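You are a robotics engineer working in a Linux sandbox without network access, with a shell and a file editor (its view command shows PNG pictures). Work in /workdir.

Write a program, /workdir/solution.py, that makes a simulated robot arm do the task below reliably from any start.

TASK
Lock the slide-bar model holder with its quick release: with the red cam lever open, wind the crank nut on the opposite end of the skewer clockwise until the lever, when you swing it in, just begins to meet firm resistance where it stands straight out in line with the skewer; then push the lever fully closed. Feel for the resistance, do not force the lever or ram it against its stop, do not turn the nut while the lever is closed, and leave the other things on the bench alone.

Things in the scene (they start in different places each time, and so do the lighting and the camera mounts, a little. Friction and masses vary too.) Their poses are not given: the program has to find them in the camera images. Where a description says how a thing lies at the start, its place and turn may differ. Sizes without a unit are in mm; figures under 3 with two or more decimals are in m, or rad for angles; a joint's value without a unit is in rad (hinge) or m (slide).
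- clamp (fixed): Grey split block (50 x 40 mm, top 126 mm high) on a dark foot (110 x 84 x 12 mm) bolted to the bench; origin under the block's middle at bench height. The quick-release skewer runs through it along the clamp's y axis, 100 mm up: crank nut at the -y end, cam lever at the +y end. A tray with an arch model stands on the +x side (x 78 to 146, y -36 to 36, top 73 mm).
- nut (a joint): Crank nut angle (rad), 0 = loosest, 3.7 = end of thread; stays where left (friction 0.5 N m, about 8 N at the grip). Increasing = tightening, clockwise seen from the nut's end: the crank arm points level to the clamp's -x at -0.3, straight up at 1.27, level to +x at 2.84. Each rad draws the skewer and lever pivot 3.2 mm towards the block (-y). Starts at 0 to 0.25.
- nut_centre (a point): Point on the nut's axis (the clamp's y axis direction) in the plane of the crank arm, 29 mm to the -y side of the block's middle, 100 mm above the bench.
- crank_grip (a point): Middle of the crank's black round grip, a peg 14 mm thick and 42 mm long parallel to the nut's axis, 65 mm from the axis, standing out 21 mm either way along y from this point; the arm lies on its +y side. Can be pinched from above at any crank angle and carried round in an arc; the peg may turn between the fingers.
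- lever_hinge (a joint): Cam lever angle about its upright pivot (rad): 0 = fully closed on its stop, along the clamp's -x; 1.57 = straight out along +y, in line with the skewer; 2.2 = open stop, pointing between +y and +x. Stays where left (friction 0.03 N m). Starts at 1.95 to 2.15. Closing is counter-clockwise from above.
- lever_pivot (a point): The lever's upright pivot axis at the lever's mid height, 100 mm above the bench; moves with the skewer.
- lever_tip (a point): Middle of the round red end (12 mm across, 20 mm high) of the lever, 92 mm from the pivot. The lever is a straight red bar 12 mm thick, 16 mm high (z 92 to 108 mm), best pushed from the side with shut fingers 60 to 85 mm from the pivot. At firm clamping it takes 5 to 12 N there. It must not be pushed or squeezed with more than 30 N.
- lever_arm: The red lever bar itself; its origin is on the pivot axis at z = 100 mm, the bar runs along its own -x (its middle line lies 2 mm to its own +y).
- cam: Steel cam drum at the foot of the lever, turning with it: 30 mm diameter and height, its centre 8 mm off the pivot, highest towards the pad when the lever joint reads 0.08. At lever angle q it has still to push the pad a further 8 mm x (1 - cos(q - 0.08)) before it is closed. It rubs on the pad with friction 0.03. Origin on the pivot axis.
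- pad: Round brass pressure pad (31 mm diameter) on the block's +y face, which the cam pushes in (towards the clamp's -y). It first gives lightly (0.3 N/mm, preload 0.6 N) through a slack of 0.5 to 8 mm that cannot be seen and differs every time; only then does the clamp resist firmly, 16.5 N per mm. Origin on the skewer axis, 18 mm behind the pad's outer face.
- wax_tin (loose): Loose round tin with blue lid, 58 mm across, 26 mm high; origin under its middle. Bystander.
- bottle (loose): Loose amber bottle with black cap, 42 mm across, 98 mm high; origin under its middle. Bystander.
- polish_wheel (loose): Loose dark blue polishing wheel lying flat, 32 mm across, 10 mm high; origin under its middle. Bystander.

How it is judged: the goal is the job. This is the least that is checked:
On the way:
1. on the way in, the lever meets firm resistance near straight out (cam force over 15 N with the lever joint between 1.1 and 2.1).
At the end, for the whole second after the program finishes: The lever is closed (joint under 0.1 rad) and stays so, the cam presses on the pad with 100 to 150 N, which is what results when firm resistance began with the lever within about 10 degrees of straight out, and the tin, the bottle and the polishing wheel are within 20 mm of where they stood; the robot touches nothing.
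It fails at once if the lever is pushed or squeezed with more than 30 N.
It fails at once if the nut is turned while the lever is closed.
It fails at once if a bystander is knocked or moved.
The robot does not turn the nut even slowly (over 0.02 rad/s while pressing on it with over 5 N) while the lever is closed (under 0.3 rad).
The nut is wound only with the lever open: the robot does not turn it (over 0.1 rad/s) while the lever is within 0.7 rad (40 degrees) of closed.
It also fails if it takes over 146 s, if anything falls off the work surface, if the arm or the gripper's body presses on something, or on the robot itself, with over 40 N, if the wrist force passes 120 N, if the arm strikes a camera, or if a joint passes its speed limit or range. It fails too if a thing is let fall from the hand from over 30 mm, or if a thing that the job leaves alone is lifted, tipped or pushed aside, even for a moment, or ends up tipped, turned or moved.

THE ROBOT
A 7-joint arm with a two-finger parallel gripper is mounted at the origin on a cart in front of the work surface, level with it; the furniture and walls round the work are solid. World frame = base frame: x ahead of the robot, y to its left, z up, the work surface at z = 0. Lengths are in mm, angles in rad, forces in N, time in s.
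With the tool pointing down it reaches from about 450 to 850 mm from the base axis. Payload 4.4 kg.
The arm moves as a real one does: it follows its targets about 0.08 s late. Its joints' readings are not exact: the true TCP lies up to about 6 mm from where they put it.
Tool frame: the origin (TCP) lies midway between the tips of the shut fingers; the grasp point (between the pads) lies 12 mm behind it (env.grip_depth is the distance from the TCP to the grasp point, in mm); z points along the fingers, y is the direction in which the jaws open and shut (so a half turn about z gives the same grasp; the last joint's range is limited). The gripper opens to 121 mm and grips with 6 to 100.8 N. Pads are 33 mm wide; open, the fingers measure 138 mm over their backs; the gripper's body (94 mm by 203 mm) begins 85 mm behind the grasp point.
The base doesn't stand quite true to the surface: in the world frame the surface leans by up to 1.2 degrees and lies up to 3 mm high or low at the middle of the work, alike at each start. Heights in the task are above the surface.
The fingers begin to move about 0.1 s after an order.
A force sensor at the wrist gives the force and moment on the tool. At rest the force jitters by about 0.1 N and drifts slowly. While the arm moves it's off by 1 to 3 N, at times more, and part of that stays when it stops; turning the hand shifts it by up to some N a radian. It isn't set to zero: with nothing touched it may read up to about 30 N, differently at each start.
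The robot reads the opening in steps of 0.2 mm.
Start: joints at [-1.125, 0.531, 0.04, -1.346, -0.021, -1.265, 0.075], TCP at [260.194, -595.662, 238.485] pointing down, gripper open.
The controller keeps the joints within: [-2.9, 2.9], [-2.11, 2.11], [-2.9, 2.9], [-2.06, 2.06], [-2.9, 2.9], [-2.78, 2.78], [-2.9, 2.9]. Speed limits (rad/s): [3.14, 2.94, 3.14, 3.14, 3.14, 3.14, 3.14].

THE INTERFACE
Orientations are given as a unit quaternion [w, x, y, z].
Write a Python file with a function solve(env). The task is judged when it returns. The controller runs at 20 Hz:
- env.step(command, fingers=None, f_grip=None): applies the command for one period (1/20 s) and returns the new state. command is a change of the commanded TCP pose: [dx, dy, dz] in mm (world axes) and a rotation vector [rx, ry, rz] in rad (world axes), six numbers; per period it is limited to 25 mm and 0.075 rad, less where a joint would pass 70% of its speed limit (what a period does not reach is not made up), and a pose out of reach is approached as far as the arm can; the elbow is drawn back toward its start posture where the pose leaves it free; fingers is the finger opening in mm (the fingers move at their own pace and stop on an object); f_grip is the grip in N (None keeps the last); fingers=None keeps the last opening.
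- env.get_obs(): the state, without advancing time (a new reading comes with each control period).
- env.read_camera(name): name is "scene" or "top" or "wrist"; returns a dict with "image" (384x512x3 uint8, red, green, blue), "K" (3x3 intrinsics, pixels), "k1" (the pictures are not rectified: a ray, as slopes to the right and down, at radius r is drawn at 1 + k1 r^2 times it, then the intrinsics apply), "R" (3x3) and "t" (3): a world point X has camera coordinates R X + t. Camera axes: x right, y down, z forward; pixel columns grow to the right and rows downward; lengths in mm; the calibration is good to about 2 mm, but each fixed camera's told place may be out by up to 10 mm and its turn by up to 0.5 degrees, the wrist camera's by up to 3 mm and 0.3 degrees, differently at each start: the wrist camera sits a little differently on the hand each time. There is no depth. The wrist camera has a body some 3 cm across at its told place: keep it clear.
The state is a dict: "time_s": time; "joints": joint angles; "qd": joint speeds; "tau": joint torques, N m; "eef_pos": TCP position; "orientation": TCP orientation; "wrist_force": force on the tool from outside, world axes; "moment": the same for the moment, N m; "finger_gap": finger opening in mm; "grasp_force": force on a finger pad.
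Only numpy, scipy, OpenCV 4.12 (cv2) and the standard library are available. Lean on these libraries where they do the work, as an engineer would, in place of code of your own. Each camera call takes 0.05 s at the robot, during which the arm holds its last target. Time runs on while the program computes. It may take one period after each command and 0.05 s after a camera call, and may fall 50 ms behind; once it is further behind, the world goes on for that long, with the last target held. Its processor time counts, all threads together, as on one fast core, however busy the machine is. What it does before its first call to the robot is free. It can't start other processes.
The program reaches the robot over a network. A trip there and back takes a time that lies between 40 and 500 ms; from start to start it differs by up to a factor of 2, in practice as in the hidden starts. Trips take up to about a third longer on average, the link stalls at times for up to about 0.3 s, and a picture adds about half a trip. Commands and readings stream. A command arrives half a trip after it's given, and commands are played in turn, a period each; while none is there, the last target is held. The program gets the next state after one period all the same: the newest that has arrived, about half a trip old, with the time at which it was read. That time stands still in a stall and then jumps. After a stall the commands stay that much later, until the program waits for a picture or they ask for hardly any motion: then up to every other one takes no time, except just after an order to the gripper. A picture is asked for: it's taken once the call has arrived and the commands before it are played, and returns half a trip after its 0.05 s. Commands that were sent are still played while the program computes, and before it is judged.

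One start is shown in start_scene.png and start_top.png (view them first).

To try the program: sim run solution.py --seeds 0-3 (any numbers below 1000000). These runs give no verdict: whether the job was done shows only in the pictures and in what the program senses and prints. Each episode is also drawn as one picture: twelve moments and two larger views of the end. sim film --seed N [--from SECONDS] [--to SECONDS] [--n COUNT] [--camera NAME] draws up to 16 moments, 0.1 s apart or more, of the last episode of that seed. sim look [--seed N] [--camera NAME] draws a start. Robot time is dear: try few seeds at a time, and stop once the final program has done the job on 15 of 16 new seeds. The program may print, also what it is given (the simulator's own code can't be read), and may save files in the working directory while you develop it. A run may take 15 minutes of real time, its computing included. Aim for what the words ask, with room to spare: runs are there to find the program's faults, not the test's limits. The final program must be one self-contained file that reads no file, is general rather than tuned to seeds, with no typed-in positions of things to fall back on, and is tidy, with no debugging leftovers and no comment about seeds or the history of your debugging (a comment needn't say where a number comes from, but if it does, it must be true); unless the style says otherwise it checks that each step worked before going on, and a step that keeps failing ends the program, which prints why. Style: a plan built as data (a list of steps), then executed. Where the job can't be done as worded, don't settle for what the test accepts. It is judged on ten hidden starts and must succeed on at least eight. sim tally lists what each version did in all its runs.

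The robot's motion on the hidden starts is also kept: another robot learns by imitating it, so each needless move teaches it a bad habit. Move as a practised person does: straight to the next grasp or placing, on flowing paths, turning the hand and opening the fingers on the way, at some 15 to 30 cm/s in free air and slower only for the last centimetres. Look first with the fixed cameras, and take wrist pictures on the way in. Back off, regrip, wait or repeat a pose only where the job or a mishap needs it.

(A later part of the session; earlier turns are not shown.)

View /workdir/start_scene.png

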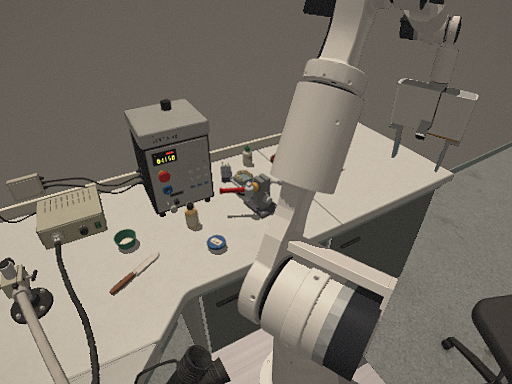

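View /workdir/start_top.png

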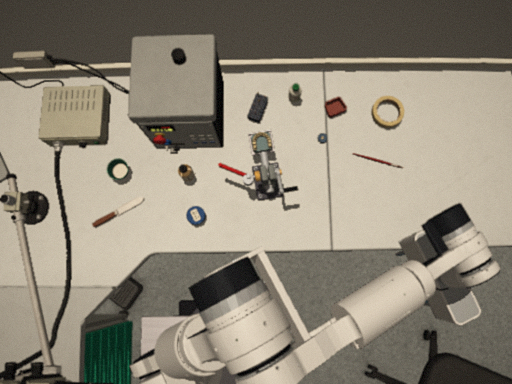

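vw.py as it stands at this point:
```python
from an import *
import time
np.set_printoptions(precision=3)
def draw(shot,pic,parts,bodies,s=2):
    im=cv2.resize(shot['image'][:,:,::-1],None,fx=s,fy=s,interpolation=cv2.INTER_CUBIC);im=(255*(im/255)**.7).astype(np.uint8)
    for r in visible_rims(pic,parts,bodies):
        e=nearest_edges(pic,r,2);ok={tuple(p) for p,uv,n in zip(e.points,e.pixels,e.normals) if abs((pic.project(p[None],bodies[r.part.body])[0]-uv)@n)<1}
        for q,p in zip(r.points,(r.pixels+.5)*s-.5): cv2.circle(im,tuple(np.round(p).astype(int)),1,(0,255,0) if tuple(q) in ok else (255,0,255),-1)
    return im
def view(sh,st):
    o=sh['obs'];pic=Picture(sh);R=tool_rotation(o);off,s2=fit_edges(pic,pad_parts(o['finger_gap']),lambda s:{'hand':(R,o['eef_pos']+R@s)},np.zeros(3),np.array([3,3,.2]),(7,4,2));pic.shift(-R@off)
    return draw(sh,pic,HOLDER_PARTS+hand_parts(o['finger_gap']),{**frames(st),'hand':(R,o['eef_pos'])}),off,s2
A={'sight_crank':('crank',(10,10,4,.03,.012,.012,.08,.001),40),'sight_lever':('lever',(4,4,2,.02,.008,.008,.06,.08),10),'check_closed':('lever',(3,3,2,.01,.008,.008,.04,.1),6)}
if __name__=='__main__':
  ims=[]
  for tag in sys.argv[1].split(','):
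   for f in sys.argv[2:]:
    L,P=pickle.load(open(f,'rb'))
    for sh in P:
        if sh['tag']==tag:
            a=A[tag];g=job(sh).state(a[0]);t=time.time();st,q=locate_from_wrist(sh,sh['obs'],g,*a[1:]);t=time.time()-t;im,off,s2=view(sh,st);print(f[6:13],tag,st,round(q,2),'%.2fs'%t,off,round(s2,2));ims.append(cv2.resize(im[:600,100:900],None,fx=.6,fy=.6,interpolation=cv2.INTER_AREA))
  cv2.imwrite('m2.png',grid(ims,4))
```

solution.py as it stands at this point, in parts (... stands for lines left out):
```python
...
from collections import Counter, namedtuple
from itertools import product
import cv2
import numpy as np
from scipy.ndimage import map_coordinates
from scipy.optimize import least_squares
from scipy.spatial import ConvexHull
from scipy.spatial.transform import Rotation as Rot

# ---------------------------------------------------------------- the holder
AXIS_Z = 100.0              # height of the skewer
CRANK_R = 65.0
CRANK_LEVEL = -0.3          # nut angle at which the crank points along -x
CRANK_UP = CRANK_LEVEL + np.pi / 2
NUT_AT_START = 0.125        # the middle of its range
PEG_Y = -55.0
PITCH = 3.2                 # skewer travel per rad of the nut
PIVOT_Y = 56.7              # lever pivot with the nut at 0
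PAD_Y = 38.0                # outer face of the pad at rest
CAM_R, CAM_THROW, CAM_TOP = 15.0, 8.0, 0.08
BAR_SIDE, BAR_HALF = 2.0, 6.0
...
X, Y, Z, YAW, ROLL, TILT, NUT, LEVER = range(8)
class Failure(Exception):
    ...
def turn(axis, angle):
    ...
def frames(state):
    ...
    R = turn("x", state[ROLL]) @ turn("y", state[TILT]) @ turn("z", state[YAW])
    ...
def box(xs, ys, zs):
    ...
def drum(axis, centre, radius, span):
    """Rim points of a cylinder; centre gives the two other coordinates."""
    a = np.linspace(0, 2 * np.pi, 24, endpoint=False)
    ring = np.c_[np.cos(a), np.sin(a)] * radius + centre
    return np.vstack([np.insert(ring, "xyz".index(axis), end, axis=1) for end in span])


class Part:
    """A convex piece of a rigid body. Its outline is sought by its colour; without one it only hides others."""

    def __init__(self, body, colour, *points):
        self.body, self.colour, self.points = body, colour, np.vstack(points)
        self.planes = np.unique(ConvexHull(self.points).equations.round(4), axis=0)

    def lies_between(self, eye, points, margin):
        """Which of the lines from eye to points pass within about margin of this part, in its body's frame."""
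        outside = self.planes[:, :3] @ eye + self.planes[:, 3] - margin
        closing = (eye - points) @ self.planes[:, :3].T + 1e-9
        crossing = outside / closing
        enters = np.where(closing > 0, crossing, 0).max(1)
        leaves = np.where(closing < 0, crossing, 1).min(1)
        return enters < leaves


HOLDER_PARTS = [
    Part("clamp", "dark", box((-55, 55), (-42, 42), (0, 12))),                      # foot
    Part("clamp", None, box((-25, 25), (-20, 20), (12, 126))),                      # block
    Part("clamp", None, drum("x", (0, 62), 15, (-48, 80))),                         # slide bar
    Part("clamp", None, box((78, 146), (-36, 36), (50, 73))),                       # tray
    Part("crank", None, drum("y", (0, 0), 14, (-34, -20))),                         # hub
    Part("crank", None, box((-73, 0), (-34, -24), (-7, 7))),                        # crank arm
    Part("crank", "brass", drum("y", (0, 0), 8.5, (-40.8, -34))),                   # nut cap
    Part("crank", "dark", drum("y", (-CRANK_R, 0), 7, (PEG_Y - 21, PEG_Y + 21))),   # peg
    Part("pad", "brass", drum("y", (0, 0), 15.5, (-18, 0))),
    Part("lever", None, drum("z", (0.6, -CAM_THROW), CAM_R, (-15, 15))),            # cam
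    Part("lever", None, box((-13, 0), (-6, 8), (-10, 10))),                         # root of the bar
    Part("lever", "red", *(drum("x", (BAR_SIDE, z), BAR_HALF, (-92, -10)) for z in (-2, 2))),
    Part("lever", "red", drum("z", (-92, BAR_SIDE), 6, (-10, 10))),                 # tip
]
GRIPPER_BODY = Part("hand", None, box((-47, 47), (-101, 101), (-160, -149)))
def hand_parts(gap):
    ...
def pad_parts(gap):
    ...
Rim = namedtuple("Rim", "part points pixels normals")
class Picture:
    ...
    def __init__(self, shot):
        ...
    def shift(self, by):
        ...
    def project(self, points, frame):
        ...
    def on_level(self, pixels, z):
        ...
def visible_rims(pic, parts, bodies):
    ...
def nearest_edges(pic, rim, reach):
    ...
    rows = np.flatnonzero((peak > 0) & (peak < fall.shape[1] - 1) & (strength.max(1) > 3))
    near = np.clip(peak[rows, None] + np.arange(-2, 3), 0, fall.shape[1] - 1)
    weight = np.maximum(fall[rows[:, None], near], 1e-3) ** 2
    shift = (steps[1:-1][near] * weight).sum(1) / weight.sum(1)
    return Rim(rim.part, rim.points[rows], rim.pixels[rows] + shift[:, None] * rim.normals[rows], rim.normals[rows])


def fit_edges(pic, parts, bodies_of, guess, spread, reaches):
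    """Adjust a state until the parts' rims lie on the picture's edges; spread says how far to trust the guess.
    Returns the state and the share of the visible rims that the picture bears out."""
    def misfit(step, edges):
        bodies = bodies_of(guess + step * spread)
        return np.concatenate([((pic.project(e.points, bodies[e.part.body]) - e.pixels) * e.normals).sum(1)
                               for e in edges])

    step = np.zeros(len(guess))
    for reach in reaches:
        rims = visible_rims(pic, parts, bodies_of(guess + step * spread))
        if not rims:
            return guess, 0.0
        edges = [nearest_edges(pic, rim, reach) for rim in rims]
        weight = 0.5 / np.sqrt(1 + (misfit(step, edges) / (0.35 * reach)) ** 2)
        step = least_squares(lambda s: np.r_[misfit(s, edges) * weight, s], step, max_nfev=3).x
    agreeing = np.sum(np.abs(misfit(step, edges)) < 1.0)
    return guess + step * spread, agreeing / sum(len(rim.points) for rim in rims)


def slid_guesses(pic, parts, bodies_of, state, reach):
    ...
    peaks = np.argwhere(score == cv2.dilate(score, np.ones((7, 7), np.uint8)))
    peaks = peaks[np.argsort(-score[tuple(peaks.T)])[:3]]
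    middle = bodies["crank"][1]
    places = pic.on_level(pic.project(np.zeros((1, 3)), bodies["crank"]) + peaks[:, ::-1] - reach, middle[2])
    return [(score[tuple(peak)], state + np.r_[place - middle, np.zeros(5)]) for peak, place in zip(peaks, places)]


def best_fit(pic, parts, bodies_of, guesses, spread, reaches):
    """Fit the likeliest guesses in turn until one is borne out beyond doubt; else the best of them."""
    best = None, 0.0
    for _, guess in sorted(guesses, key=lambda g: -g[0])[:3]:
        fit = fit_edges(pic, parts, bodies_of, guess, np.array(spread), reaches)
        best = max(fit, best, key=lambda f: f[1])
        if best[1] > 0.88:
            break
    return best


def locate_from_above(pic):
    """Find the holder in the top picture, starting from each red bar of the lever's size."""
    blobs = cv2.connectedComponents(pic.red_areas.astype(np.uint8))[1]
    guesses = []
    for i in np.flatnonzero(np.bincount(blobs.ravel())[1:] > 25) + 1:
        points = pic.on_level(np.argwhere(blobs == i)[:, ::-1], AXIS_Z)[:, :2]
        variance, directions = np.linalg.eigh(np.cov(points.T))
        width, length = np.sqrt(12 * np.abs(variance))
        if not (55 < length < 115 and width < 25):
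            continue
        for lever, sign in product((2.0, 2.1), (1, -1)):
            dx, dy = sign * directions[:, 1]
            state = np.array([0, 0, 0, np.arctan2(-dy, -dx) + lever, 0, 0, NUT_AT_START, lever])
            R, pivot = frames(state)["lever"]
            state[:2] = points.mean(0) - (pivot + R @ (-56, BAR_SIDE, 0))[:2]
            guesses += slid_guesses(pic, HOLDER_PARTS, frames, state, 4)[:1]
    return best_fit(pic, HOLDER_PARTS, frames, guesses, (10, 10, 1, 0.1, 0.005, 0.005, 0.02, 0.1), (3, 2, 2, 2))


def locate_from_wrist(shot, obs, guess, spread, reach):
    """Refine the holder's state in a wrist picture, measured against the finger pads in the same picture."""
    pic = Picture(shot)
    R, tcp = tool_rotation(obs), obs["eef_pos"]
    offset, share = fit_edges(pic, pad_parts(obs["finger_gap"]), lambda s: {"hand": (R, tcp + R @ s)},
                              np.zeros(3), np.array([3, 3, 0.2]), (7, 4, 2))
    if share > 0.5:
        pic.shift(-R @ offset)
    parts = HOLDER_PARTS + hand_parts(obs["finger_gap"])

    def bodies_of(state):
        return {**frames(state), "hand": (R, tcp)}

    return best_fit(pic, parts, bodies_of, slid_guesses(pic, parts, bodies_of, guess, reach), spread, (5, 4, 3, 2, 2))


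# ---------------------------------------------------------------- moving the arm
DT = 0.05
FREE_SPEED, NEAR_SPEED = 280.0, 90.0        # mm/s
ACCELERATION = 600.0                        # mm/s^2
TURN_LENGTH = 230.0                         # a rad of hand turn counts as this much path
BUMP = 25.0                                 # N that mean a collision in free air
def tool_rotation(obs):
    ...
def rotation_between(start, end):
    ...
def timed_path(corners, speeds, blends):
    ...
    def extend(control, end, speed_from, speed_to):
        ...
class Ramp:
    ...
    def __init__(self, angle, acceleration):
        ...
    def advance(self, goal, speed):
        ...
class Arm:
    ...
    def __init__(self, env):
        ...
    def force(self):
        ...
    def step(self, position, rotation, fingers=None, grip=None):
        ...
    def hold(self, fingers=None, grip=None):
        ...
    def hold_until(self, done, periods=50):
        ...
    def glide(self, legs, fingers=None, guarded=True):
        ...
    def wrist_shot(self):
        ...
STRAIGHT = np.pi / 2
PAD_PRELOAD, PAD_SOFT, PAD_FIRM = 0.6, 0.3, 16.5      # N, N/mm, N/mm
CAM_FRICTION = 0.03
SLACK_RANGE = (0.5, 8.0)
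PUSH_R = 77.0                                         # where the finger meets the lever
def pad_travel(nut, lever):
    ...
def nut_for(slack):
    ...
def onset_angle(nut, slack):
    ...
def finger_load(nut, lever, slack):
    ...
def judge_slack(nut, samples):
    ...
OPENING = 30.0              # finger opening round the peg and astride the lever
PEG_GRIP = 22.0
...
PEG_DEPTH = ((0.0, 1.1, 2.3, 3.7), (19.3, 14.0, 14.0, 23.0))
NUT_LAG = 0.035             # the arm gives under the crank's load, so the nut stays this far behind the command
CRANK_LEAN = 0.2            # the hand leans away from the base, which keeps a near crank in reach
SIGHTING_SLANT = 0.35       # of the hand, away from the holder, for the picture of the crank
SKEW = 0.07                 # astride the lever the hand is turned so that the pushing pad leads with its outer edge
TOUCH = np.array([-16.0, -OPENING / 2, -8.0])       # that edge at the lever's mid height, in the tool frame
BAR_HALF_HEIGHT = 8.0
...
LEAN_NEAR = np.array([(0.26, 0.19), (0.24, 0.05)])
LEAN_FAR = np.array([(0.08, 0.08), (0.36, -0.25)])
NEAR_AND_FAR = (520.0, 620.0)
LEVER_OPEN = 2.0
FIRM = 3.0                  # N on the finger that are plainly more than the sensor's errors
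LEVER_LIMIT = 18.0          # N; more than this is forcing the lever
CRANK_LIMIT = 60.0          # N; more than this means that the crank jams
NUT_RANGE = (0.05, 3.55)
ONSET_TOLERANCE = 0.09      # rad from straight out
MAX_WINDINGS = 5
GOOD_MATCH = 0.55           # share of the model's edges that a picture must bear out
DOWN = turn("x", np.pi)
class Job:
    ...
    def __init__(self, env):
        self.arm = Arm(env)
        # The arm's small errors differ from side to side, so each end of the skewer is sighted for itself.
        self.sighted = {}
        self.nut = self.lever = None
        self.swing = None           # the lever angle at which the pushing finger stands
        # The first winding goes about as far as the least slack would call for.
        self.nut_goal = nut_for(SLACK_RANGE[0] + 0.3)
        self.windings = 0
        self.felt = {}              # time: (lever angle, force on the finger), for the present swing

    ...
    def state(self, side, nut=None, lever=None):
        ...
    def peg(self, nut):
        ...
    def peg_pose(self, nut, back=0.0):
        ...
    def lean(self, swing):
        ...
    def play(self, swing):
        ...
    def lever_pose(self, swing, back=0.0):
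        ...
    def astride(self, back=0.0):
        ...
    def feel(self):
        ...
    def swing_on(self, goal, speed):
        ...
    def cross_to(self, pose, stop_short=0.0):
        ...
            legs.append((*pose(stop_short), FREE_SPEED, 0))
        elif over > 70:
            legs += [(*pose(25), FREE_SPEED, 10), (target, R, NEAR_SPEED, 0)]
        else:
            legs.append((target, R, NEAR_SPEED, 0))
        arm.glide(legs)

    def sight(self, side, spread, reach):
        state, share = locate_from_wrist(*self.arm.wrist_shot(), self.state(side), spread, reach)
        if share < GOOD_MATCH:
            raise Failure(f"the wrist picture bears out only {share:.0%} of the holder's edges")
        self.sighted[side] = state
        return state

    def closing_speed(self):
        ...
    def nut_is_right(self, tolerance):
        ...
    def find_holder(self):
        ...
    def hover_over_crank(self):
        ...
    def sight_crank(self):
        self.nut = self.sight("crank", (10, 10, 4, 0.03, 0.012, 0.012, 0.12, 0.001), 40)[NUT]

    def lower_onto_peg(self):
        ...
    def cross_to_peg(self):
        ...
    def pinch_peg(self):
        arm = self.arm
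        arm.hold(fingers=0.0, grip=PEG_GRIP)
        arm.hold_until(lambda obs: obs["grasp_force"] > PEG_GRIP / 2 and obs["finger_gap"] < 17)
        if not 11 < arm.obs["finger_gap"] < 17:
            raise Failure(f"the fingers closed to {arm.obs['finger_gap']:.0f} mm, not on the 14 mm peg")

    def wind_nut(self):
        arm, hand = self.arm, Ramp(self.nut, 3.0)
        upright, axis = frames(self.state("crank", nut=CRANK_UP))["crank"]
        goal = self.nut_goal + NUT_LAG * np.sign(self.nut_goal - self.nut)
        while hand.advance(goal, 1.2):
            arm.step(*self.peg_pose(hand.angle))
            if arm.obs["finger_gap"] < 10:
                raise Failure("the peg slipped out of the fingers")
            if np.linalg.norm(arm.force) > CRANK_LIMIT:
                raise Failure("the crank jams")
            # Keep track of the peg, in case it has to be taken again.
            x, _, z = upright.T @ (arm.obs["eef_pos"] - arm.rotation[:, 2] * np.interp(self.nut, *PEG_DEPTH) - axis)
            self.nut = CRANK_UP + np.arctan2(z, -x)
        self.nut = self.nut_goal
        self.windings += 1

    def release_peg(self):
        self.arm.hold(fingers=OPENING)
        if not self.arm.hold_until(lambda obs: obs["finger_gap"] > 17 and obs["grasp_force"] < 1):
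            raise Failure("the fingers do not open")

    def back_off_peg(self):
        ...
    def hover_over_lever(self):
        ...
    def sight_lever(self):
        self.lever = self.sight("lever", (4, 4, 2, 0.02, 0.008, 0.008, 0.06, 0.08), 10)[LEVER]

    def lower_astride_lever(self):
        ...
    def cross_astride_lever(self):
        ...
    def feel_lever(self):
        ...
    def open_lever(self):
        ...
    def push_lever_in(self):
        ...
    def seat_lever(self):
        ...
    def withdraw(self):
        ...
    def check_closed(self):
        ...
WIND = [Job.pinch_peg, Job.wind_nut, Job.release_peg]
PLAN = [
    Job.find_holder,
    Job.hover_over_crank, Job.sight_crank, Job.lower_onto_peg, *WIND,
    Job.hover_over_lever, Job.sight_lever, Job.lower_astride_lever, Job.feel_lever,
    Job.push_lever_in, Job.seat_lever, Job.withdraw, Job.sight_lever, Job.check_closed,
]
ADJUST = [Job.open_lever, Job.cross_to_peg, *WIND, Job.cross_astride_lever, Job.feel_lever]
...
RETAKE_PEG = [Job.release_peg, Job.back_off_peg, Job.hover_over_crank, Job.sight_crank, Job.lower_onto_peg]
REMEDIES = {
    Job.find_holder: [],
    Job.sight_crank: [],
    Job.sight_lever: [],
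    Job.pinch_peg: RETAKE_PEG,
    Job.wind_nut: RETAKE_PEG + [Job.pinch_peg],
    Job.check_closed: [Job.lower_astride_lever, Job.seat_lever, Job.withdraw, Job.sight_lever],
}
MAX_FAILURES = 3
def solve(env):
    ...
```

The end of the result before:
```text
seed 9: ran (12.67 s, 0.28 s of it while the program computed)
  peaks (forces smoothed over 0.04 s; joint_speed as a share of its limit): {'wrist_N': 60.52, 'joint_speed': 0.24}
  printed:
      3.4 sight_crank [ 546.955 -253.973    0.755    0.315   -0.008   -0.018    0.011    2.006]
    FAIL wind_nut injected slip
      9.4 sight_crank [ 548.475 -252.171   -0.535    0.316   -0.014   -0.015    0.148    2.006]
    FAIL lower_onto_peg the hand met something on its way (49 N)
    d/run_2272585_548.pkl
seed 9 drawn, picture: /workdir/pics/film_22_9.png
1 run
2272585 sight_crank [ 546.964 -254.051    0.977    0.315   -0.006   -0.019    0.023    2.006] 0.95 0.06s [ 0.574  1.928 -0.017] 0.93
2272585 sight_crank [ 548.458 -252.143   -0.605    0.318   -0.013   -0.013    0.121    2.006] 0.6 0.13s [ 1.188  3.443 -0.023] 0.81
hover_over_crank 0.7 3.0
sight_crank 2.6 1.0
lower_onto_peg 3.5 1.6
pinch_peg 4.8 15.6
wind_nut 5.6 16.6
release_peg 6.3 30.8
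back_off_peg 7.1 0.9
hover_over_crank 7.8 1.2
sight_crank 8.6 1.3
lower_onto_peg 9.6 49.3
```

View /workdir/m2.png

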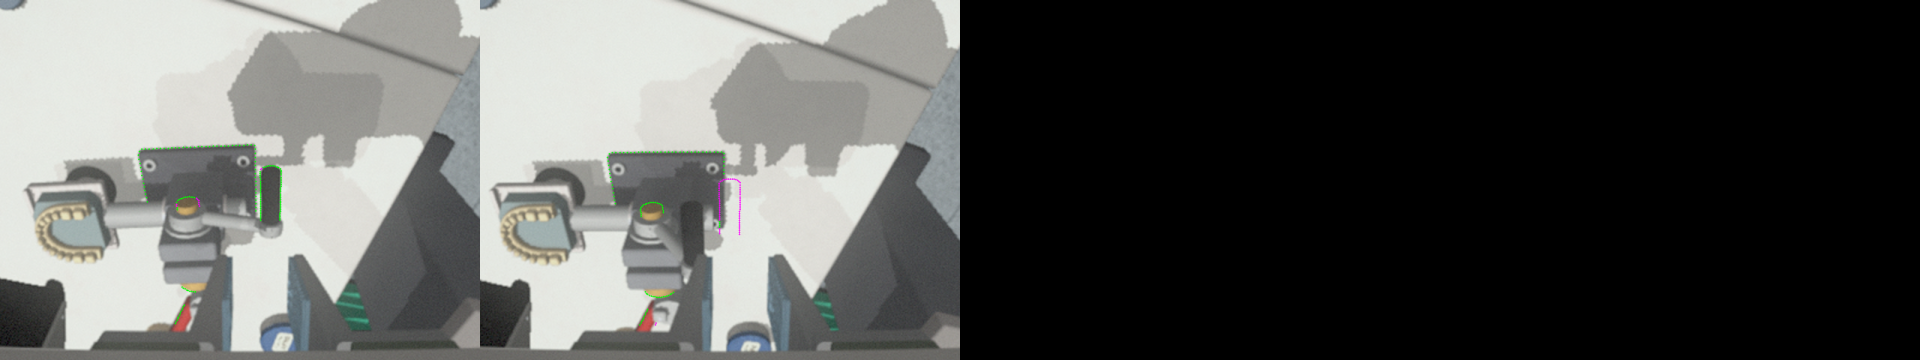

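```bash
cd /workdir; python3 - <<'E'
s=open('solution.py').read()
def rep(a,b):
    global s
    assert a in s,a
    s=s.replace(a,b)
rep('''HOLDER_PARTS = [
''','''PEG = Part("crank", "dark", drum("y", (-CRANK_R, 0), 7, (PEG_Y - 21, PEG_Y + 21)))
BAR = Part("lever", "red", *(drum("x", (BAR_SIDE, z), BAR_HALF, (-92, -10)) for z in (-2, 2)))
HOLDER_PARTS = [
    PEG,
    BAR,
''')
rep('''    Part("crank", "dark", drum("y", (-CRANK_R, 0), 7, (PEG_Y - 21, PEG_Y + 21))),   # peg
''','')
rep('''    Part("lever", "red", *(drum("x", (BAR_SIDE, z), BAR_HALF, (-92, -10)) for z in (-2, 2))),
''','')
rep('''def fit_edges(pic, parts, bodies_of, guess, spread, reaches):''','''def fit_edges(pic, parts, bodies_of, guess, spread, reaches, target=None):''')
rep('''    Returns the state and the share of the visible rims that the picture bears out."""''','''    Returns the state and the share of the visible rims that the picture bears out, or of the target part's rim
    if that is less."""''')
rep('''    agreeing = np.sum(np.abs(misfit(step, edges)) < 1.0)
    return guess + step * spread, agreeing / sum(len(rim.points) for rim in rims)
''','''    agreeing = {e.part: np.sum(np.abs(misfit(step, [e])) < 1.25) for e in edges}
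    sought = {rim.part: len(rim.points) for rim in rims}
    share = sum(agreeing.values()) / sum(sought.values())
    if target:
        share = min(share, agreeing.get(target, 0) / sought.get(target, 1))
    return guess + step * spread, share
''')
rep('def best_fit(pic, parts, bodies_of, guesses, spread, reaches):','def best_fit(pic, parts, bodies_of, guesses, spread, reaches, target=None):')
rep('np.array(spread), reaches)','np.array(spread), reaches, target)')
rep('''def locate_from_wrist(shot, obs, guess, spread, reach):
    """Refine the holder's state in a wrist picture, measured against the finger pads in the same picture."""''','''def locate_from_wrist(shot, obs, target, states, spread, reach):
    """The holder's state in a wrist picture, sought near the given states and measured against the finger pads
    in the same picture."""''')
rep('''    return best_fit(pic, parts, bodies_of, slid_guesses(pic, parts, bodies_of, guess, reach), spread, (5, 4, 3, 2, 2))''','''    guesses = [guess for state in states for guess in slid_guesses(pic, parts, bodies_of, state, reach)]
    return best_fit(pic, parts, bodies_of, guesses, spread, (5, 4, 3, 2, 2), target)''')
rep('''    def sight(self, side, spread, reach):
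        state, share = locate_from_wrist(*self.arm.wrist_shot(), self.state(side), spread, reach)''','''    def sight(self, side, target, states, spread, reach):
        state, share = locate_from_wrist(*self.arm.wrist_shot(), target, states, spread, reach)''')
rep('''        self.nut = self.sight("crank", (10, 10, 4, 0.03, 0.012, 0.012, 0.12, 0.001), 40)[NUT]''','''        low, high = sorted(self.nut_between)
        states = [self.state("crank", nut=nut) for nut in np.linspace(low, high, int((high - low) / 0.11) + 1)]
        self.nut = self.sight("crank", PEG, states, (10, 10, 4, 0.03, 0.012, 0.012, 0.12, 0.001), 40)[NUT]''')
rep('''        self.lever = self.sight("lever", (4, 4, 2, 0.02, 0.008, 0.008, 0.06, 0.08), 10)[LEVER]''','''        states = [self.state("lever", lever=self.lever + off) for off in (-0.06, 0, 0.06, 0.12)]
        self.lever = self.sight("lever", BAR, states, (4, 4, 2, 0.02, 0.008, 0.008, 0.06, 0.08), 10)[LEVER]''')
rep('''        self.nut = self.lever = None
''','''        self.nut = self.lever = None
        self.nut_between = NUT_START_RANGE      # where to look for the crank
''')
rep('NUT_AT_START = 0.125        # the middle of its range','NUT_START_RANGE = (0.0, 0.25)')
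rep('0, 0, NUT_AT_START, lever]','0, 0, np.mean(NUT_START_RANGE), lever]')
rep('CRANK_UP = CRANK_LEVEL + np.pi / 2\n','')
a=s.index('    def wind_nut');b=s.index('    def release_peg')
s=s[:a]+'''    def wind_nut(self):
        arm, start, hand = self.arm, self.nut, Ramp(self.nut, 3.0)
        goal = self.nut_goal + NUT_LAG * np.sign(self.nut_goal - start)
        while hand.advance(goal, 1.2):
            self.nut, self.nut_between = hand.angle, (start, hand.angle)
            arm.step(*self.peg_pose(hand.angle))
            if arm.obs["finger_gap"] < 10:
                raise Failure("the peg slipped out of the fingers")
            if np.linalg.norm(arm.force) > CRANK_LIMIT:
                raise Failure("the crank jams")
        self.nut = self.nut_goal
        self.windings += 1

'''+s[b:]
old=open('inj.py').read()
open('solution.py','w').write(s)
open('inj.py','w').write(s+old[old.index('\n_adv='):])
E
python3 - <<'E'
s=open('vw.py').read()
a=s.index("if __name__")
s=s[:a]+'''if __name__=='__main__':
  ims=[]
  for f in sys.argv[1:]:
    L,P=pickle.load(open(f,'rb'))
    for sh in P:
        if sh['tag'] in A:
            j=job(sh);j.nut_between=(0,.25) if j.nut<.14 and sh is P[1] else (0,.75);j.arm.wrist_shot=lambda:(sh,sh['obs']);side=A[sh['tag']][0];t=time.time()
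            import solution;o=solution.locate_from_wrist;R=[]
            def w(*a): R.append(o(*a));return R[-1]
            solution.locate_from_wrist=w
            try: getattr(j,'sight_'+side)()
            except Failure as e: print(e)
            solution.locate_from_wrist=o;st,q=R[0]
            print(f[6:17],sh['tag'],st,round(q,2),'%.2fs'%(time.time()-t));ims.append(cv2.resize(view(sh,st)[0][:600,100:900],None,fx=.6,fy=.6,interpolation=cv2.INTER_AREA))
  cv2.imwrite('m2.png',grid(ims[-16:],4))
'''
open('vw.py','w').write(s)
E
python3 vw.py $(ls d/run_* | tail -n +2); cat inj.py logtail.py > dev.py; sim run dev.py --seeds 9 | tee o.txt
```

```text
2264753.pkl sight_crank [ 587.739 -203.34     1.048    0.178   -0.005   -0.015    0.062    2.087] 0.99 0.07s
2264753.pkl sight_lever [ 589.993 -207.674    3.222    0.19    -0.009   -0.017    1.068    2.072] 0.96 0.08s
2264753.pkl check_closed [ 593.487 -204.549    3.968    0.198   -0.006   -0.02     3.348    0.007] 0.72 0.16s
2264992.pkl sight_crank [ 456.752 -178.584   -2.092   -0.181   -0.009   -0.013    0.141    2.091] 0.99 0.07s
2264992.pkl sight_lever [ 457.572 -181.756   -1.776   -0.174   -0.012   -0.013    1.074    2.077] 0.94 0.08s
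2264992.pkl check_closed [ 456.921 -179.947   -0.813   -0.17    -0.006   -0.016    2.865   -0.005] 0.86 0.16s
2265244.pkl sight_crank [ 494.544 -292.461    1.157    0.217   -0.007   -0.015    0.107    2.054] 0.97 0.07s
2265244.pkl sight_lever [ 496.352 -296.184    1.831    0.224   -0.011   -0.016    1.048    2.038] 0.99 0.07s
2265244.pkl check_closed [ 495.664 -293.638    1.49     0.227   -0.003   -0.02     2.325   -0.003] 0.95 0.08s
2266321.pkl sight_crank [ 486.539 -190.152   -0.668   -0.21    -0.006   -0.013    0.048    1.973] 0.99 0.07s
2266465.pkl sight_crank [ 464.183 -323.87    -2.187   -0.249   -0.006   -0.011    0.162    2.095] 1.0 0.07s
2266465.pkl sight_lever [ 467.273 -327.367   -2.037   -0.242   -0.012   -0.01     1.272    2.056] 0.92 0.09s
2266465.pkl check_closed [ 464.209 -326.348   -1.877   -0.234   -0.009   -0.014    3.107   -0.001] 0.92 0.08s
2266481.pkl sight_crank [ 509.137 -325.674   -0.498   -0.52    -0.01    -0.013   -0.021    2.085] 0.99 0.07s
2266481.pkl sight_lever [ 510.696 -328.269    1.08    -0.509   -0.01    -0.014    1.307    2.078] 0.96 0.08s
2266481.pkl check_closed [ 509.312 -327.045    0.255   -0.509   -0.009   -0.019    2.366   -0.001] 0.97 0.09s
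2266485.pkl sight_crank [ 574.939 -359.178    1.17     0.055   -0.009   -0.016    0.11     1.976] 0.99 0.07s
2266485.pkl sight_lever [ 576.918 -362.909    2.398    0.066   -0.017   -0.014    1.229    1.976] 0.9 0.17s
2266485.pkl check_closed [ 576.679 -360.831    3.078    0.072   -0.007   -0.019    1.962   -0.   ] 0.97 0.08s
2268418.pkl sight_crank [ 486.372 -190.568   -1.629   -0.201   -0.011   -0.014    0.103    1.975] 0.99 0.07s
2268418.pkl sight_lever [ 487.906 -192.998   -0.876   -0.199   -0.01    -0.017    1.265    1.96 ] 0.94 0.08s
2268418.pkl check_closed [ 486.376 -191.044   -0.026   -0.196   -0.003   -0.02     2.756   -0.   ] 0.97 0.08s
2268618.pkl sight_crank [ 432.073 -345.86    -2.885   -0.212   -0.007   -0.012    0.008    2.107] 1.0 0.07s
2268618.pkl sight_lever [ 433.723 -348.84    -1.939   -0.205   -0.011   -0.011    1.237    2.147] 0.97 0.08s
2268618.pkl check_closed [ 432.274 -348.132   -1.403   -0.203   -0.009   -0.018    2.525   -0.004] 0.9 0.08s
2268669.pkl sight_crank [ 526.309 -239.082   -0.017    0.32    -0.009   -0.019    0.155    1.98 ] 0.96 0.11s
2268669.pkl sight_lever [ 528.81  -242.329    0.579    0.318   -0.014   -0.016    1.295    1.971] 0.85 0.16s
2268669.pkl check_closed [ 527.942 -240.306    1.245    0.333   -0.003   -0.018    0.921    0.006] 0.67 0.16s
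2269458_526 sight_crank [ 526.309 -239.082   -0.017    0.32    -0.009   -0.019    0.155    1.98 ] 0.96 0.11s
2269458_526 sight_lever [ 528.758 -242.13     0.482    0.321   -0.014   -0.015    1.216    1.977] 0.92 0.08s
2269458_526 check_closed [ 527.886 -240.162    1.752    0.333   -0.004   -0.018    1.199    0.008] 0.93 0.08s
2269510_432 sight_crank [ 432.073 -345.86    -2.885   -0.212   -0.007   -0.012    0.008    2.107] 1.0 0.07s
2269510_432 sight_lever [ 433.673 -348.593   -1.837   -0.202   -0.011   -0.011    1.202    2.149] 0.98 0.08s
2269510_432 check_closed [ 432.265 -348.177   -1.779   -0.198   -0.007   -0.017    2.495    0.004] 0.89 0.16s
2269517_520 sight_crank [ 520.431 -208.893   -1.134    0.174   -0.011   -0.014    0.169    2.026] 0.98 0.07s
2269517_520 sight_lever [ 523.425 -212.011    0.394    0.175   -0.012   -0.016    1.205    2.042] 0.96 0.08s
2269517_520 check_closed [ 522.141 -210.491    0.777    0.182   -0.005   -0.018    1.747    0.005] 0.89 0.08s
2269519_433 sight_crank [ 433.643 -281.082   -1.782   -0.236   -0.009   -0.011    0.028    2.017] 0.97 0.07s
2269519_433 sight_lever [ 435.054 -283.699   -1.904   -0.233   -0.012   -0.014    1.189    2.042] 0.94 0.07s
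2269519_433 check_closed [ 434.531 -282.768   -0.417   -0.227   -0.008   -0.018    1.585    0.003] 0.92 0.08s
2272585_548 sight_crank [ 546.964 -253.894    0.591    0.315   -0.009   -0.017   -0.002    2.006] 1.0 0.07s
2272585_548 sight_crank [ 548.288 -252.459   -0.258    0.319   -0.015   -0.016    0.698    2.006] 0.96 0.11s
seed 9: ran (41.93 s, 0.72 s of it while the program computed)
  peaks (forces smoothed over 0.04 s; joint_speed as a share of its limit): {'wrist_N': 30.66, 'joint_speed': 0.26}
  printed:
      3.4 sight_crank [ 546.967 -253.896    0.587    0.315   -0.009   -0.017   -0.002    2.006]
    FAIL wind_nut injected slip
      9.5 sight_crank [ 548.378 -252.684   -0.255    0.319   -0.013   -0.019    0.736    2.006]
      15.9 sight_lever [ 549.498 -255.88     1.947    0.314   -0.016   -0.016    1.195    2.034]
    nut at 1.21 rad: firm resistance began with the lever at 1.20 rad
    nut at 2.10 rad: firm resistance began with the lever at 1.55 rad
    nut at 2.10 rad: firm resistance began with the lever at 1.55 rad
      34.5 sight_lever [ 549.987 -252.713    2.198    0.32    -0.006   -0.02     2.075    0.083]
    FAIL check_closed the lever still stands at 0.08 rad
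      40.1 sight_lever [ 550.473 -252.515    1.968    0.32     0.001   -0.021    2.082   -0.001]
    locked: the lever is closed (0.00 rad from its stop)
    d/run_2273220_548.pkl
seed 9 drawn, picture: /workdir/pics/film_23_9.png
1 run
```

```bash
cd /workdir; awk 'length>120' solution.py; python3 -m pyflakes solution.py 2>/dev/null; sim run solution.py --seeds 1000-1003; sim run solution.py --seeds 1004-1007
```

```text
seed 1000: ran (32.1 s, 0.28 s of it while the program computed)
  peaks (forces smoothed over 0.04 s; joint_speed as a share of its limit): {'wrist_N': 26.03, 'joint_speed': 0.39}
  printed:
    nut at 1.21 rad: hardly any resistance yet
    nut at 2.82 rad: firm resistance began with the lever at 1.52 rad
    nut at 2.82 rad: firm resistance began with the lever at 1.52 rad
    locked: the lever is closed (0.00 rad from its stop)
seed 1001: ran (20.99 s, 0.27 s of it while the program computed)
  peaks (forces smoothed over 0.04 s; joint_speed as a share of its limit): {'wrist_N': 16.29, 'joint_speed': 0.3}
  printed:
    nut at 1.21 rad: firm resistance began with the lever at 1.55 rad
    nut at 1.21 rad: firm resistance began with the lever at 1.53 rad
    locked: the lever is closed (0.00 rad from its stop)
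seed 1002: ran (42.35 s, 0.24 s of it while the program computed)
  peaks (forces smoothed over 0.04 s; joint_speed as a share of its limit): {'wrist_N': 18.94, 'joint_speed': 0.34}
  printed:
    nut at 1.21 rad: hardly any resistance yet
    nut at 2.91 rad: firm resistance began with the lever at 1.46 rad
    nut at 3.18 rad: firm resistance began with the lever at 1.60 rad
    nut at 3.18 rad: firm resistance began with the lever at 1.59 rad
    locked: the lever is closed (0.01 rad from its stop)
seed 1003: ran (32.95 s, 0.33 s of it while the program computed)
  peaks (forces smoothed over 0.04 s; joint_speed as a share of its limit): {'wrist_N': 23.62, 'joint_speed': 0.28}
  printed:
    nut at 1.21 rad: firm resistance began with the lever at 1.43 rad
    nut at 1.55 rad: firm resistance began with the lever at 1.60 rad
    nut at 1.55 rad: firm resistance began with the lever at 1.59 rad
    locked: the lever is closed (0.00 rad from its stop)
seed 1000 drawn, picture: /workdir/pics/film_27_1000.png
seed 1001 drawn, picture: /workdir/pics/film_27_1001.png
seed 1002 drawn, picture: /workdir/pics/film_27_1002.png
seed 1003 drawn, picture: /workdir/pics/film_27_1003.png
4 run
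seed 1004: ran (31.44 s, 0.24 s of it while the program computed)
  peaks (forces smoothed over 0.04 s; joint_speed as a share of its limit): {'wrist_N': 24.01, 'joint_speed': 0.27}
  printed:
    nut at 1.21 rad: firm resistance began with the lever at 1.02 rad
    nut at 2.49 rad: firm resistance began with the lever at 1.58 rad
    nut at 2.49 rad: firm resistance began with the lever at 1.58 rad
    locked: the lever is closed (0.00 rad from its stop)
seed 1005: ran (34.67 s, 0.28 s of it while the program computed)
  peaks (forces smoothed over 0.04 s; joint_speed as a share of its limit): {'wrist_N': 17.1, 'joint_speed': 0.33}
  printed:
    nut at 1.21 rad: hardly any resistance yet
    nut at 3.14 rad: firm resistance began with the lever at 1.52 rad
    nut at 3.14 rad: firm resistance began with the lever at 1.51 rad
    locked: the lever is closed (0.00 rad from its stop)
seed 1006: ran (32.77 s, 0.33 s of it while the program computed)
  peaks (forces smoothed over 0.04 s; joint_speed as a share of its limit): {'wrist_N': 21.14, 'joint_speed': 0.29}
  printed:
    nut at 1.21 rad: hardly any resistance yet
    nut at 2.94 rad: firm resistance began with the lever at 1.55 rad
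    nut at 2.94 rad: firm resistance began with the lever at 1.54 rad
    locked: the lever is closed (0.01 rad from its stop)
seed 1007: ran (33.42 s, 0.33 s of it while the program computed)
  peaks (forces smoothed over 0.04 s; joint_speed as a share of its limit): {'wrist_N': 19.37, 'joint_speed': 0.3}
  printed:
    nut at 1.21 rad: hardly any resistance yet
    nut at 2.91 rad: firm resistance began with the lever at 1.56 rad
    nut at 2.91 rad: firm resistance began with the lever at 1.56 rad
    locked: the lever is closed (0.00 rad from its stop)
seed 1004 drawn, picture: /workdir/pics/film_31_1004.png
seed 1005 drawn, picture: /workdir/pics/film_31_1005.png
seed 1006 drawn, picture: /workdir/pics/film_31_1006.png
seed 1007 drawn, picture: /workdir/pics/film_31_1007.png
4 run
```

```bash
cd /workdir; sim run solution.py --seeds 1008-1011; sim run solution.py --seeds 1012-1015; python3 - <<'E'
import cv2,glob,numpy as np
F=sorted(glob.glob('pics/film_*_10[01]?.png'),key=lambda f:f[-8:]);I=[cv2.imread(f) for f in F];print(len(I))
W=[cv2.resize(i[675:,:600],None,fx=.8,fy=.8,interpolation=cv2.INTER_AREA)[:290] for i in I]
cv2.imwrite('m.png',np.vstack([np.hstack(W[i:i+4]) for i in range(0,16,4)]))
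T=[np.hstack([cv2.resize(i[80:170,60:170],None,fx=2.2,fy=2.2,interpolation=cv2.INTER_CUBIC),cv2.resize(i[530:620,960:1070],None,fx=2.2,fy=2.2,interpolation=cv2.INTER_CUBIC)]) for i in I]
cv2.imwrite('m2.png',np.vstack([np.hstack(T[i:i+4]) for i in range(0,16,4)]))
E
```

View /workdir/m.png

View /workdir/m2.png

```text
seed 1008: ran (19.79 s, 0.23 s of it while the program computed)
  peaks (forces smoothed over 0.04 s; joint_speed as a share of its limit): {'wrist_N': 31.41, 'joint_speed': 0.27}
  printed:
    nut at 1.21 rad: firm resistance began with the lever at 1.61 rad
    nut at 1.21 rad: firm resistance began with the lever at 1.60 rad
    locked: the lever is closed (0.00 rad from its stop)
seed 1009: ran (32.93 s, 0.23 s of it while the program computed)
  peaks (forces smoothed over 0.04 s; joint_speed as a share of its limit): {'wrist_N': 18.88, 'joint_speed': 0.29}
  printed:
    nut at 1.21 rad: hardly any resistance yet
    nut at 2.99 rad: firm resistance began with the lever at 1.50 rad
    nut at 2.99 rad: firm resistance began with the lever at 1.50 rad
    locked: the lever is closed (0.01 rad from its stop)
seed 1010: ran (29.47 s, 0.23 s of it while the program computed)
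  peaks (forces smoothed over 0.04 s; joint_speed as a share of its limit): {'wrist_N': 18.49, 'joint_speed': 0.27}
  printed:
    nut at 1.21 rad: firm resistance began with the lever at 1.40 rad
    nut at 1.63 rad: firm resistance began with the lever at 1.58 rad
    nut at 1.63 rad: firm resistance began with the lever at 1.56 rad
    locked: the lever is closed (0.00 rad from its stop)
seed 1011: ran (20.33 s, 0.51 s of it while the program computed)
  peaks (forces smoothed over 0.04 s; joint_speed as a share of its limit): {'wrist_N': 22.95, 'joint_speed': 0.23}
  printed:
    nut at 1.21 rad: firm resistance began with the lever at 1.61 rad
    nut at 1.21 rad: firm resistance began with the lever at 1.61 rad
    locked: the lever is closed (0.00 rad from its stop)
seed 1008 drawn, picture: /workdir/pics/film_35_1008.png
seed 1009 drawn, picture: /workdir/pics/film_35_1009.png
seed 1010 drawn, picture: /workdir/pics/film_35_1010.png
seed 1011 drawn, picture: /workdir/pics/film_35_1011.png
4 run
seed 1012: ran (33.02 s, 0.26 s of it while the program computed)
  peaks (forces smoothed over 0.04 s; joint_speed as a share of its limit): {'wrist_N': 21.29, 'joint_speed': 0.32}
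  printed:
    nut at 1.21 rad: firm resistance began with the lever at 0.93 rad
    nut at 2.66 rad: firm resistance began with the lever at 1.58 rad
    nut at 2.66 rad: firm resistance began with the lever at 1.55 rad
    locked: the lever is closed (0.00 rad from its stop)
seed 1013: ran (32.15 s, 0.24 s of it while the program computed)
  peaks (forces smoothed over 0.04 s; joint_speed as a share of its limit): {'wrist_N': 24.62, 'joint_speed': 0.29}
  printed:
    nut at 1.21 rad: firm resistance began with the lever at 1.16 rad
    nut at 2.19 rad: firm resistance began with the lever at 1.59 rad
    nut at 2.19 rad: firm resistance began with the lever at 1.58 rad
    locked: the lever is closed (0.00 rad from its stop)
seed 1014: ran (33.29 s, 0.34 s of it while the program computed)
  peaks (forces smoothed over 0.04 s; joint_speed as a share of its limit): {'wrist_N': 21.93, 'joint_speed': 0.35}
  printed:
    nut at 1.21 rad: firm resistance began with the lever at 0.94 rad
    nut at 2.64 rad: firm resistance began with the lever at 1.53 rad
    nut at 2.64 rad: firm resistance began with the lever at 1.51 rad
    locked: the lever is closed (0.00 rad from its stop)
seed 1015: ran (30.82 s, 0.25 s of it while the program computed)
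  peaks (forces smoothed over 0.04 s; joint_speed as a share of its limit): {'wrist_N': 24.53, 'joint_speed': 0.28}
  printed:
    nut at 1.21 rad: firm resistance began with the lever at 1.41 rad
    nut at 1.61 rad: firm resistance began with the lever at 1.63 rad
    nut at 1.61 rad: firm resistance began with the lever at 1.61 rad
    locked: the lever is closed (0.00 rad from its stop)
seed 1012 drawn, picture: /workdir/pics/film_39_1012.png
seed 1013 drawn, picture: /workdir/pics/film_39_1013.png
seed 1014 drawn, picture: /workdir/pics/film_39_1014.png
seed 1015 drawn, picture: /workdir/pics/film_39_1015.png
4 run
16
```

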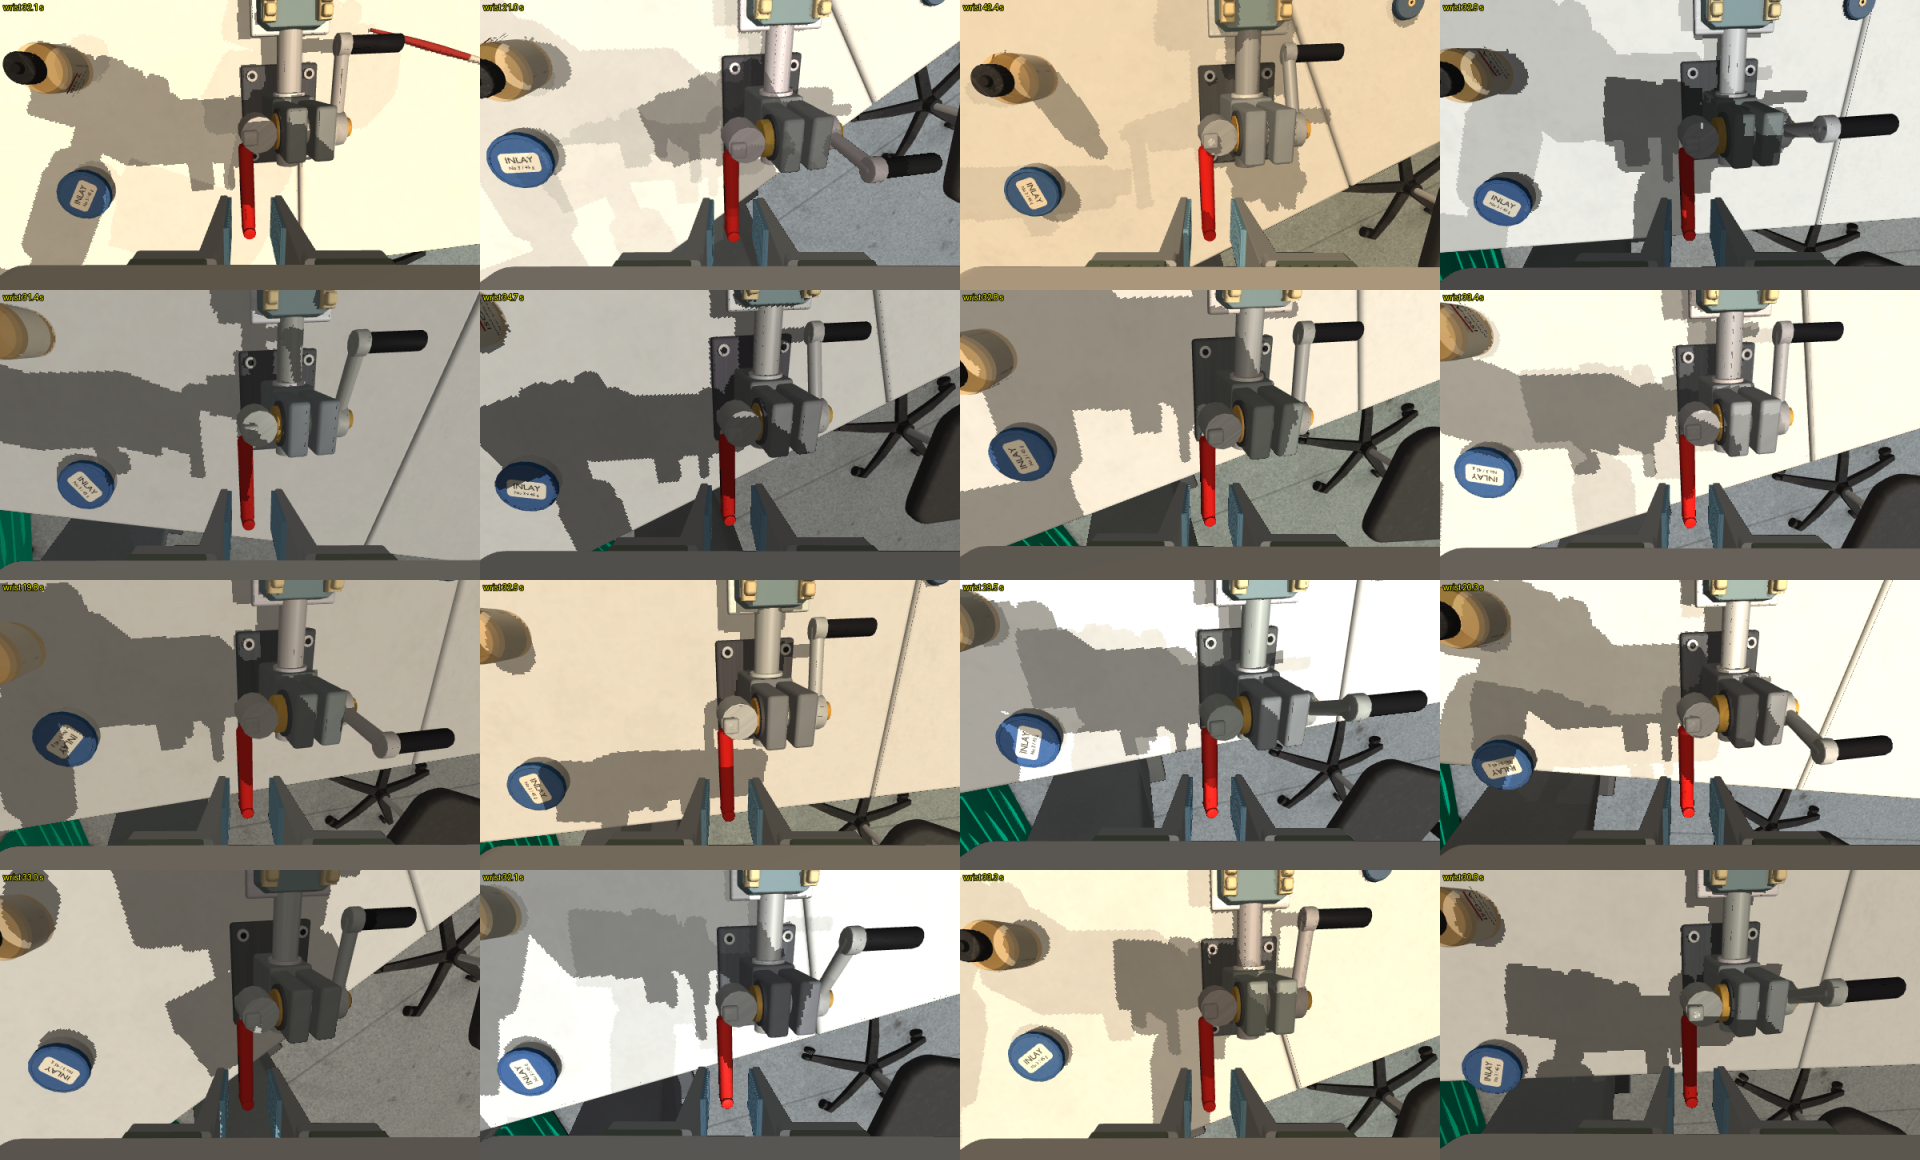

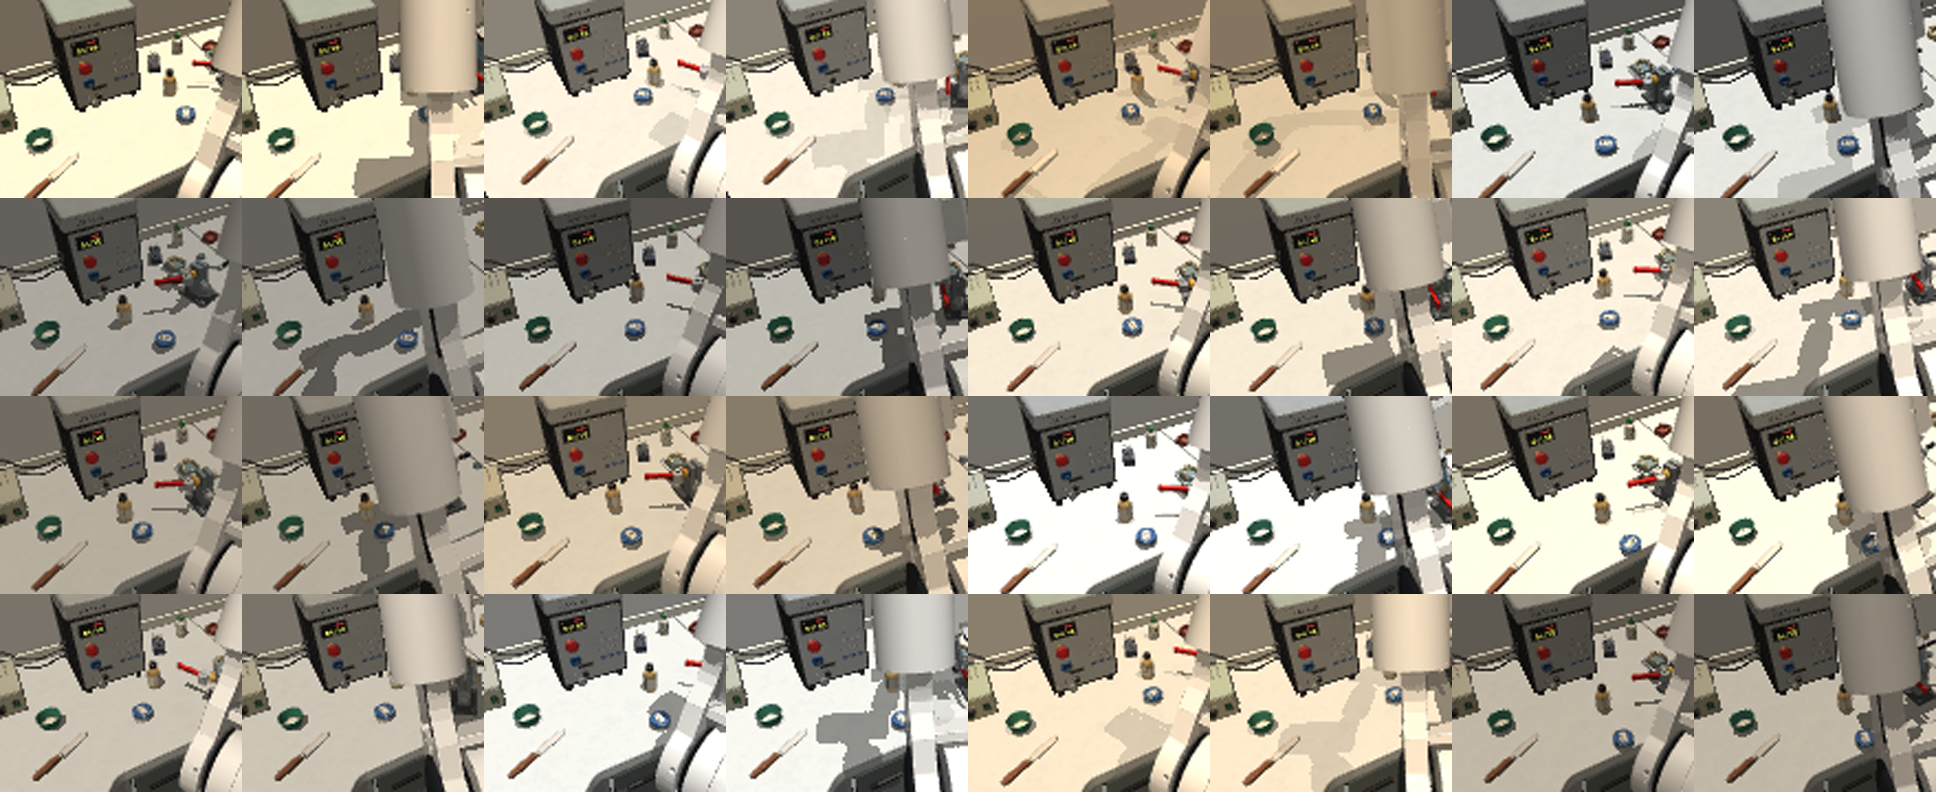

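```bash
cd /workdir; sim tally; grep -nE "seed|open\(|pickle|import" solution.py; wc -l solution.py
```

```text
versions 1-1: 1 runs
version 2, e1.py: 1 runs, on seeds 0; peak wrist force 2 N, highest fall 0 mm, largest shift of a thing to be left alone 0 mm
version 3, dev.py: 1 runs, on seeds 0; peak wrist force 32 N, highest fall 0 mm, largest shift of a thing to be left alone 0 mm
version 4, e2.py: 1 runs, on seeds 44; peak wrist force 0 N, highest fall 0 mm, largest shift of a thing to be left alone 0 mm
version 5, dev.py: 3 runs, on seeds 20,39,44; peak wrist force 40 N, highest fall 0 mm, largest shift of a thing to be left alone 0 mm
version 6, e3.py: 1 runs, on seeds 39; peak wrist force 17 N, highest fall 0 mm, largest shift of a thing to be left alone 0 mm
version 7, dev.py: 4 runs, on seeds 1-4; peak wrist force 46 N, highest fall 0 mm, largest shift of a thing to be left alone 0 mm
version 8, dev.py: 4 runs, on seeds 1-2,5-6; peak wrist force 52 N, highest fall 0 mm, largest shift of a thing to be left alone 0 mm
version 9, dev.py: 4 runs, on seeds 5-8; peak wrist force 32 N, highest fall 0 mm, largest shift of a thing to be left alone 0 mm
version 10, inj.py: 1 runs, on seeds 9; peak wrist force 56 N, highest fall 0 mm, largest shift of a thing to be left alone 0 mm
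version 11, dev.py: 1 runs, on seeds 9; peak wrist force 60 N, highest fall 0 mm, largest shift of a thing to be left alone 0 mm
version 12, dev.py: 1 runs, on seeds 9; peak wrist force 31 N, highest fall 0 mm, largest shift of a thing to be left alone 0 mm
version 13, solution.py as it stands: 16 runs, on seeds 1000-1015; peak wrist force 31 N, highest fall 0 mm, largest shift of a thing to be left alone 0 mm
8:from collections import Counter, namedtuple
9:from itertools import product
11:import cv2
12:import numpy as np
13:from scipy.ndimage import map_coordinates
14:from scipy.optimize import least_squares
15:from scipy.spatial import ConvexHull
16:from scipy.spatial.transform import Rotation as Rot
769 solution.py
```

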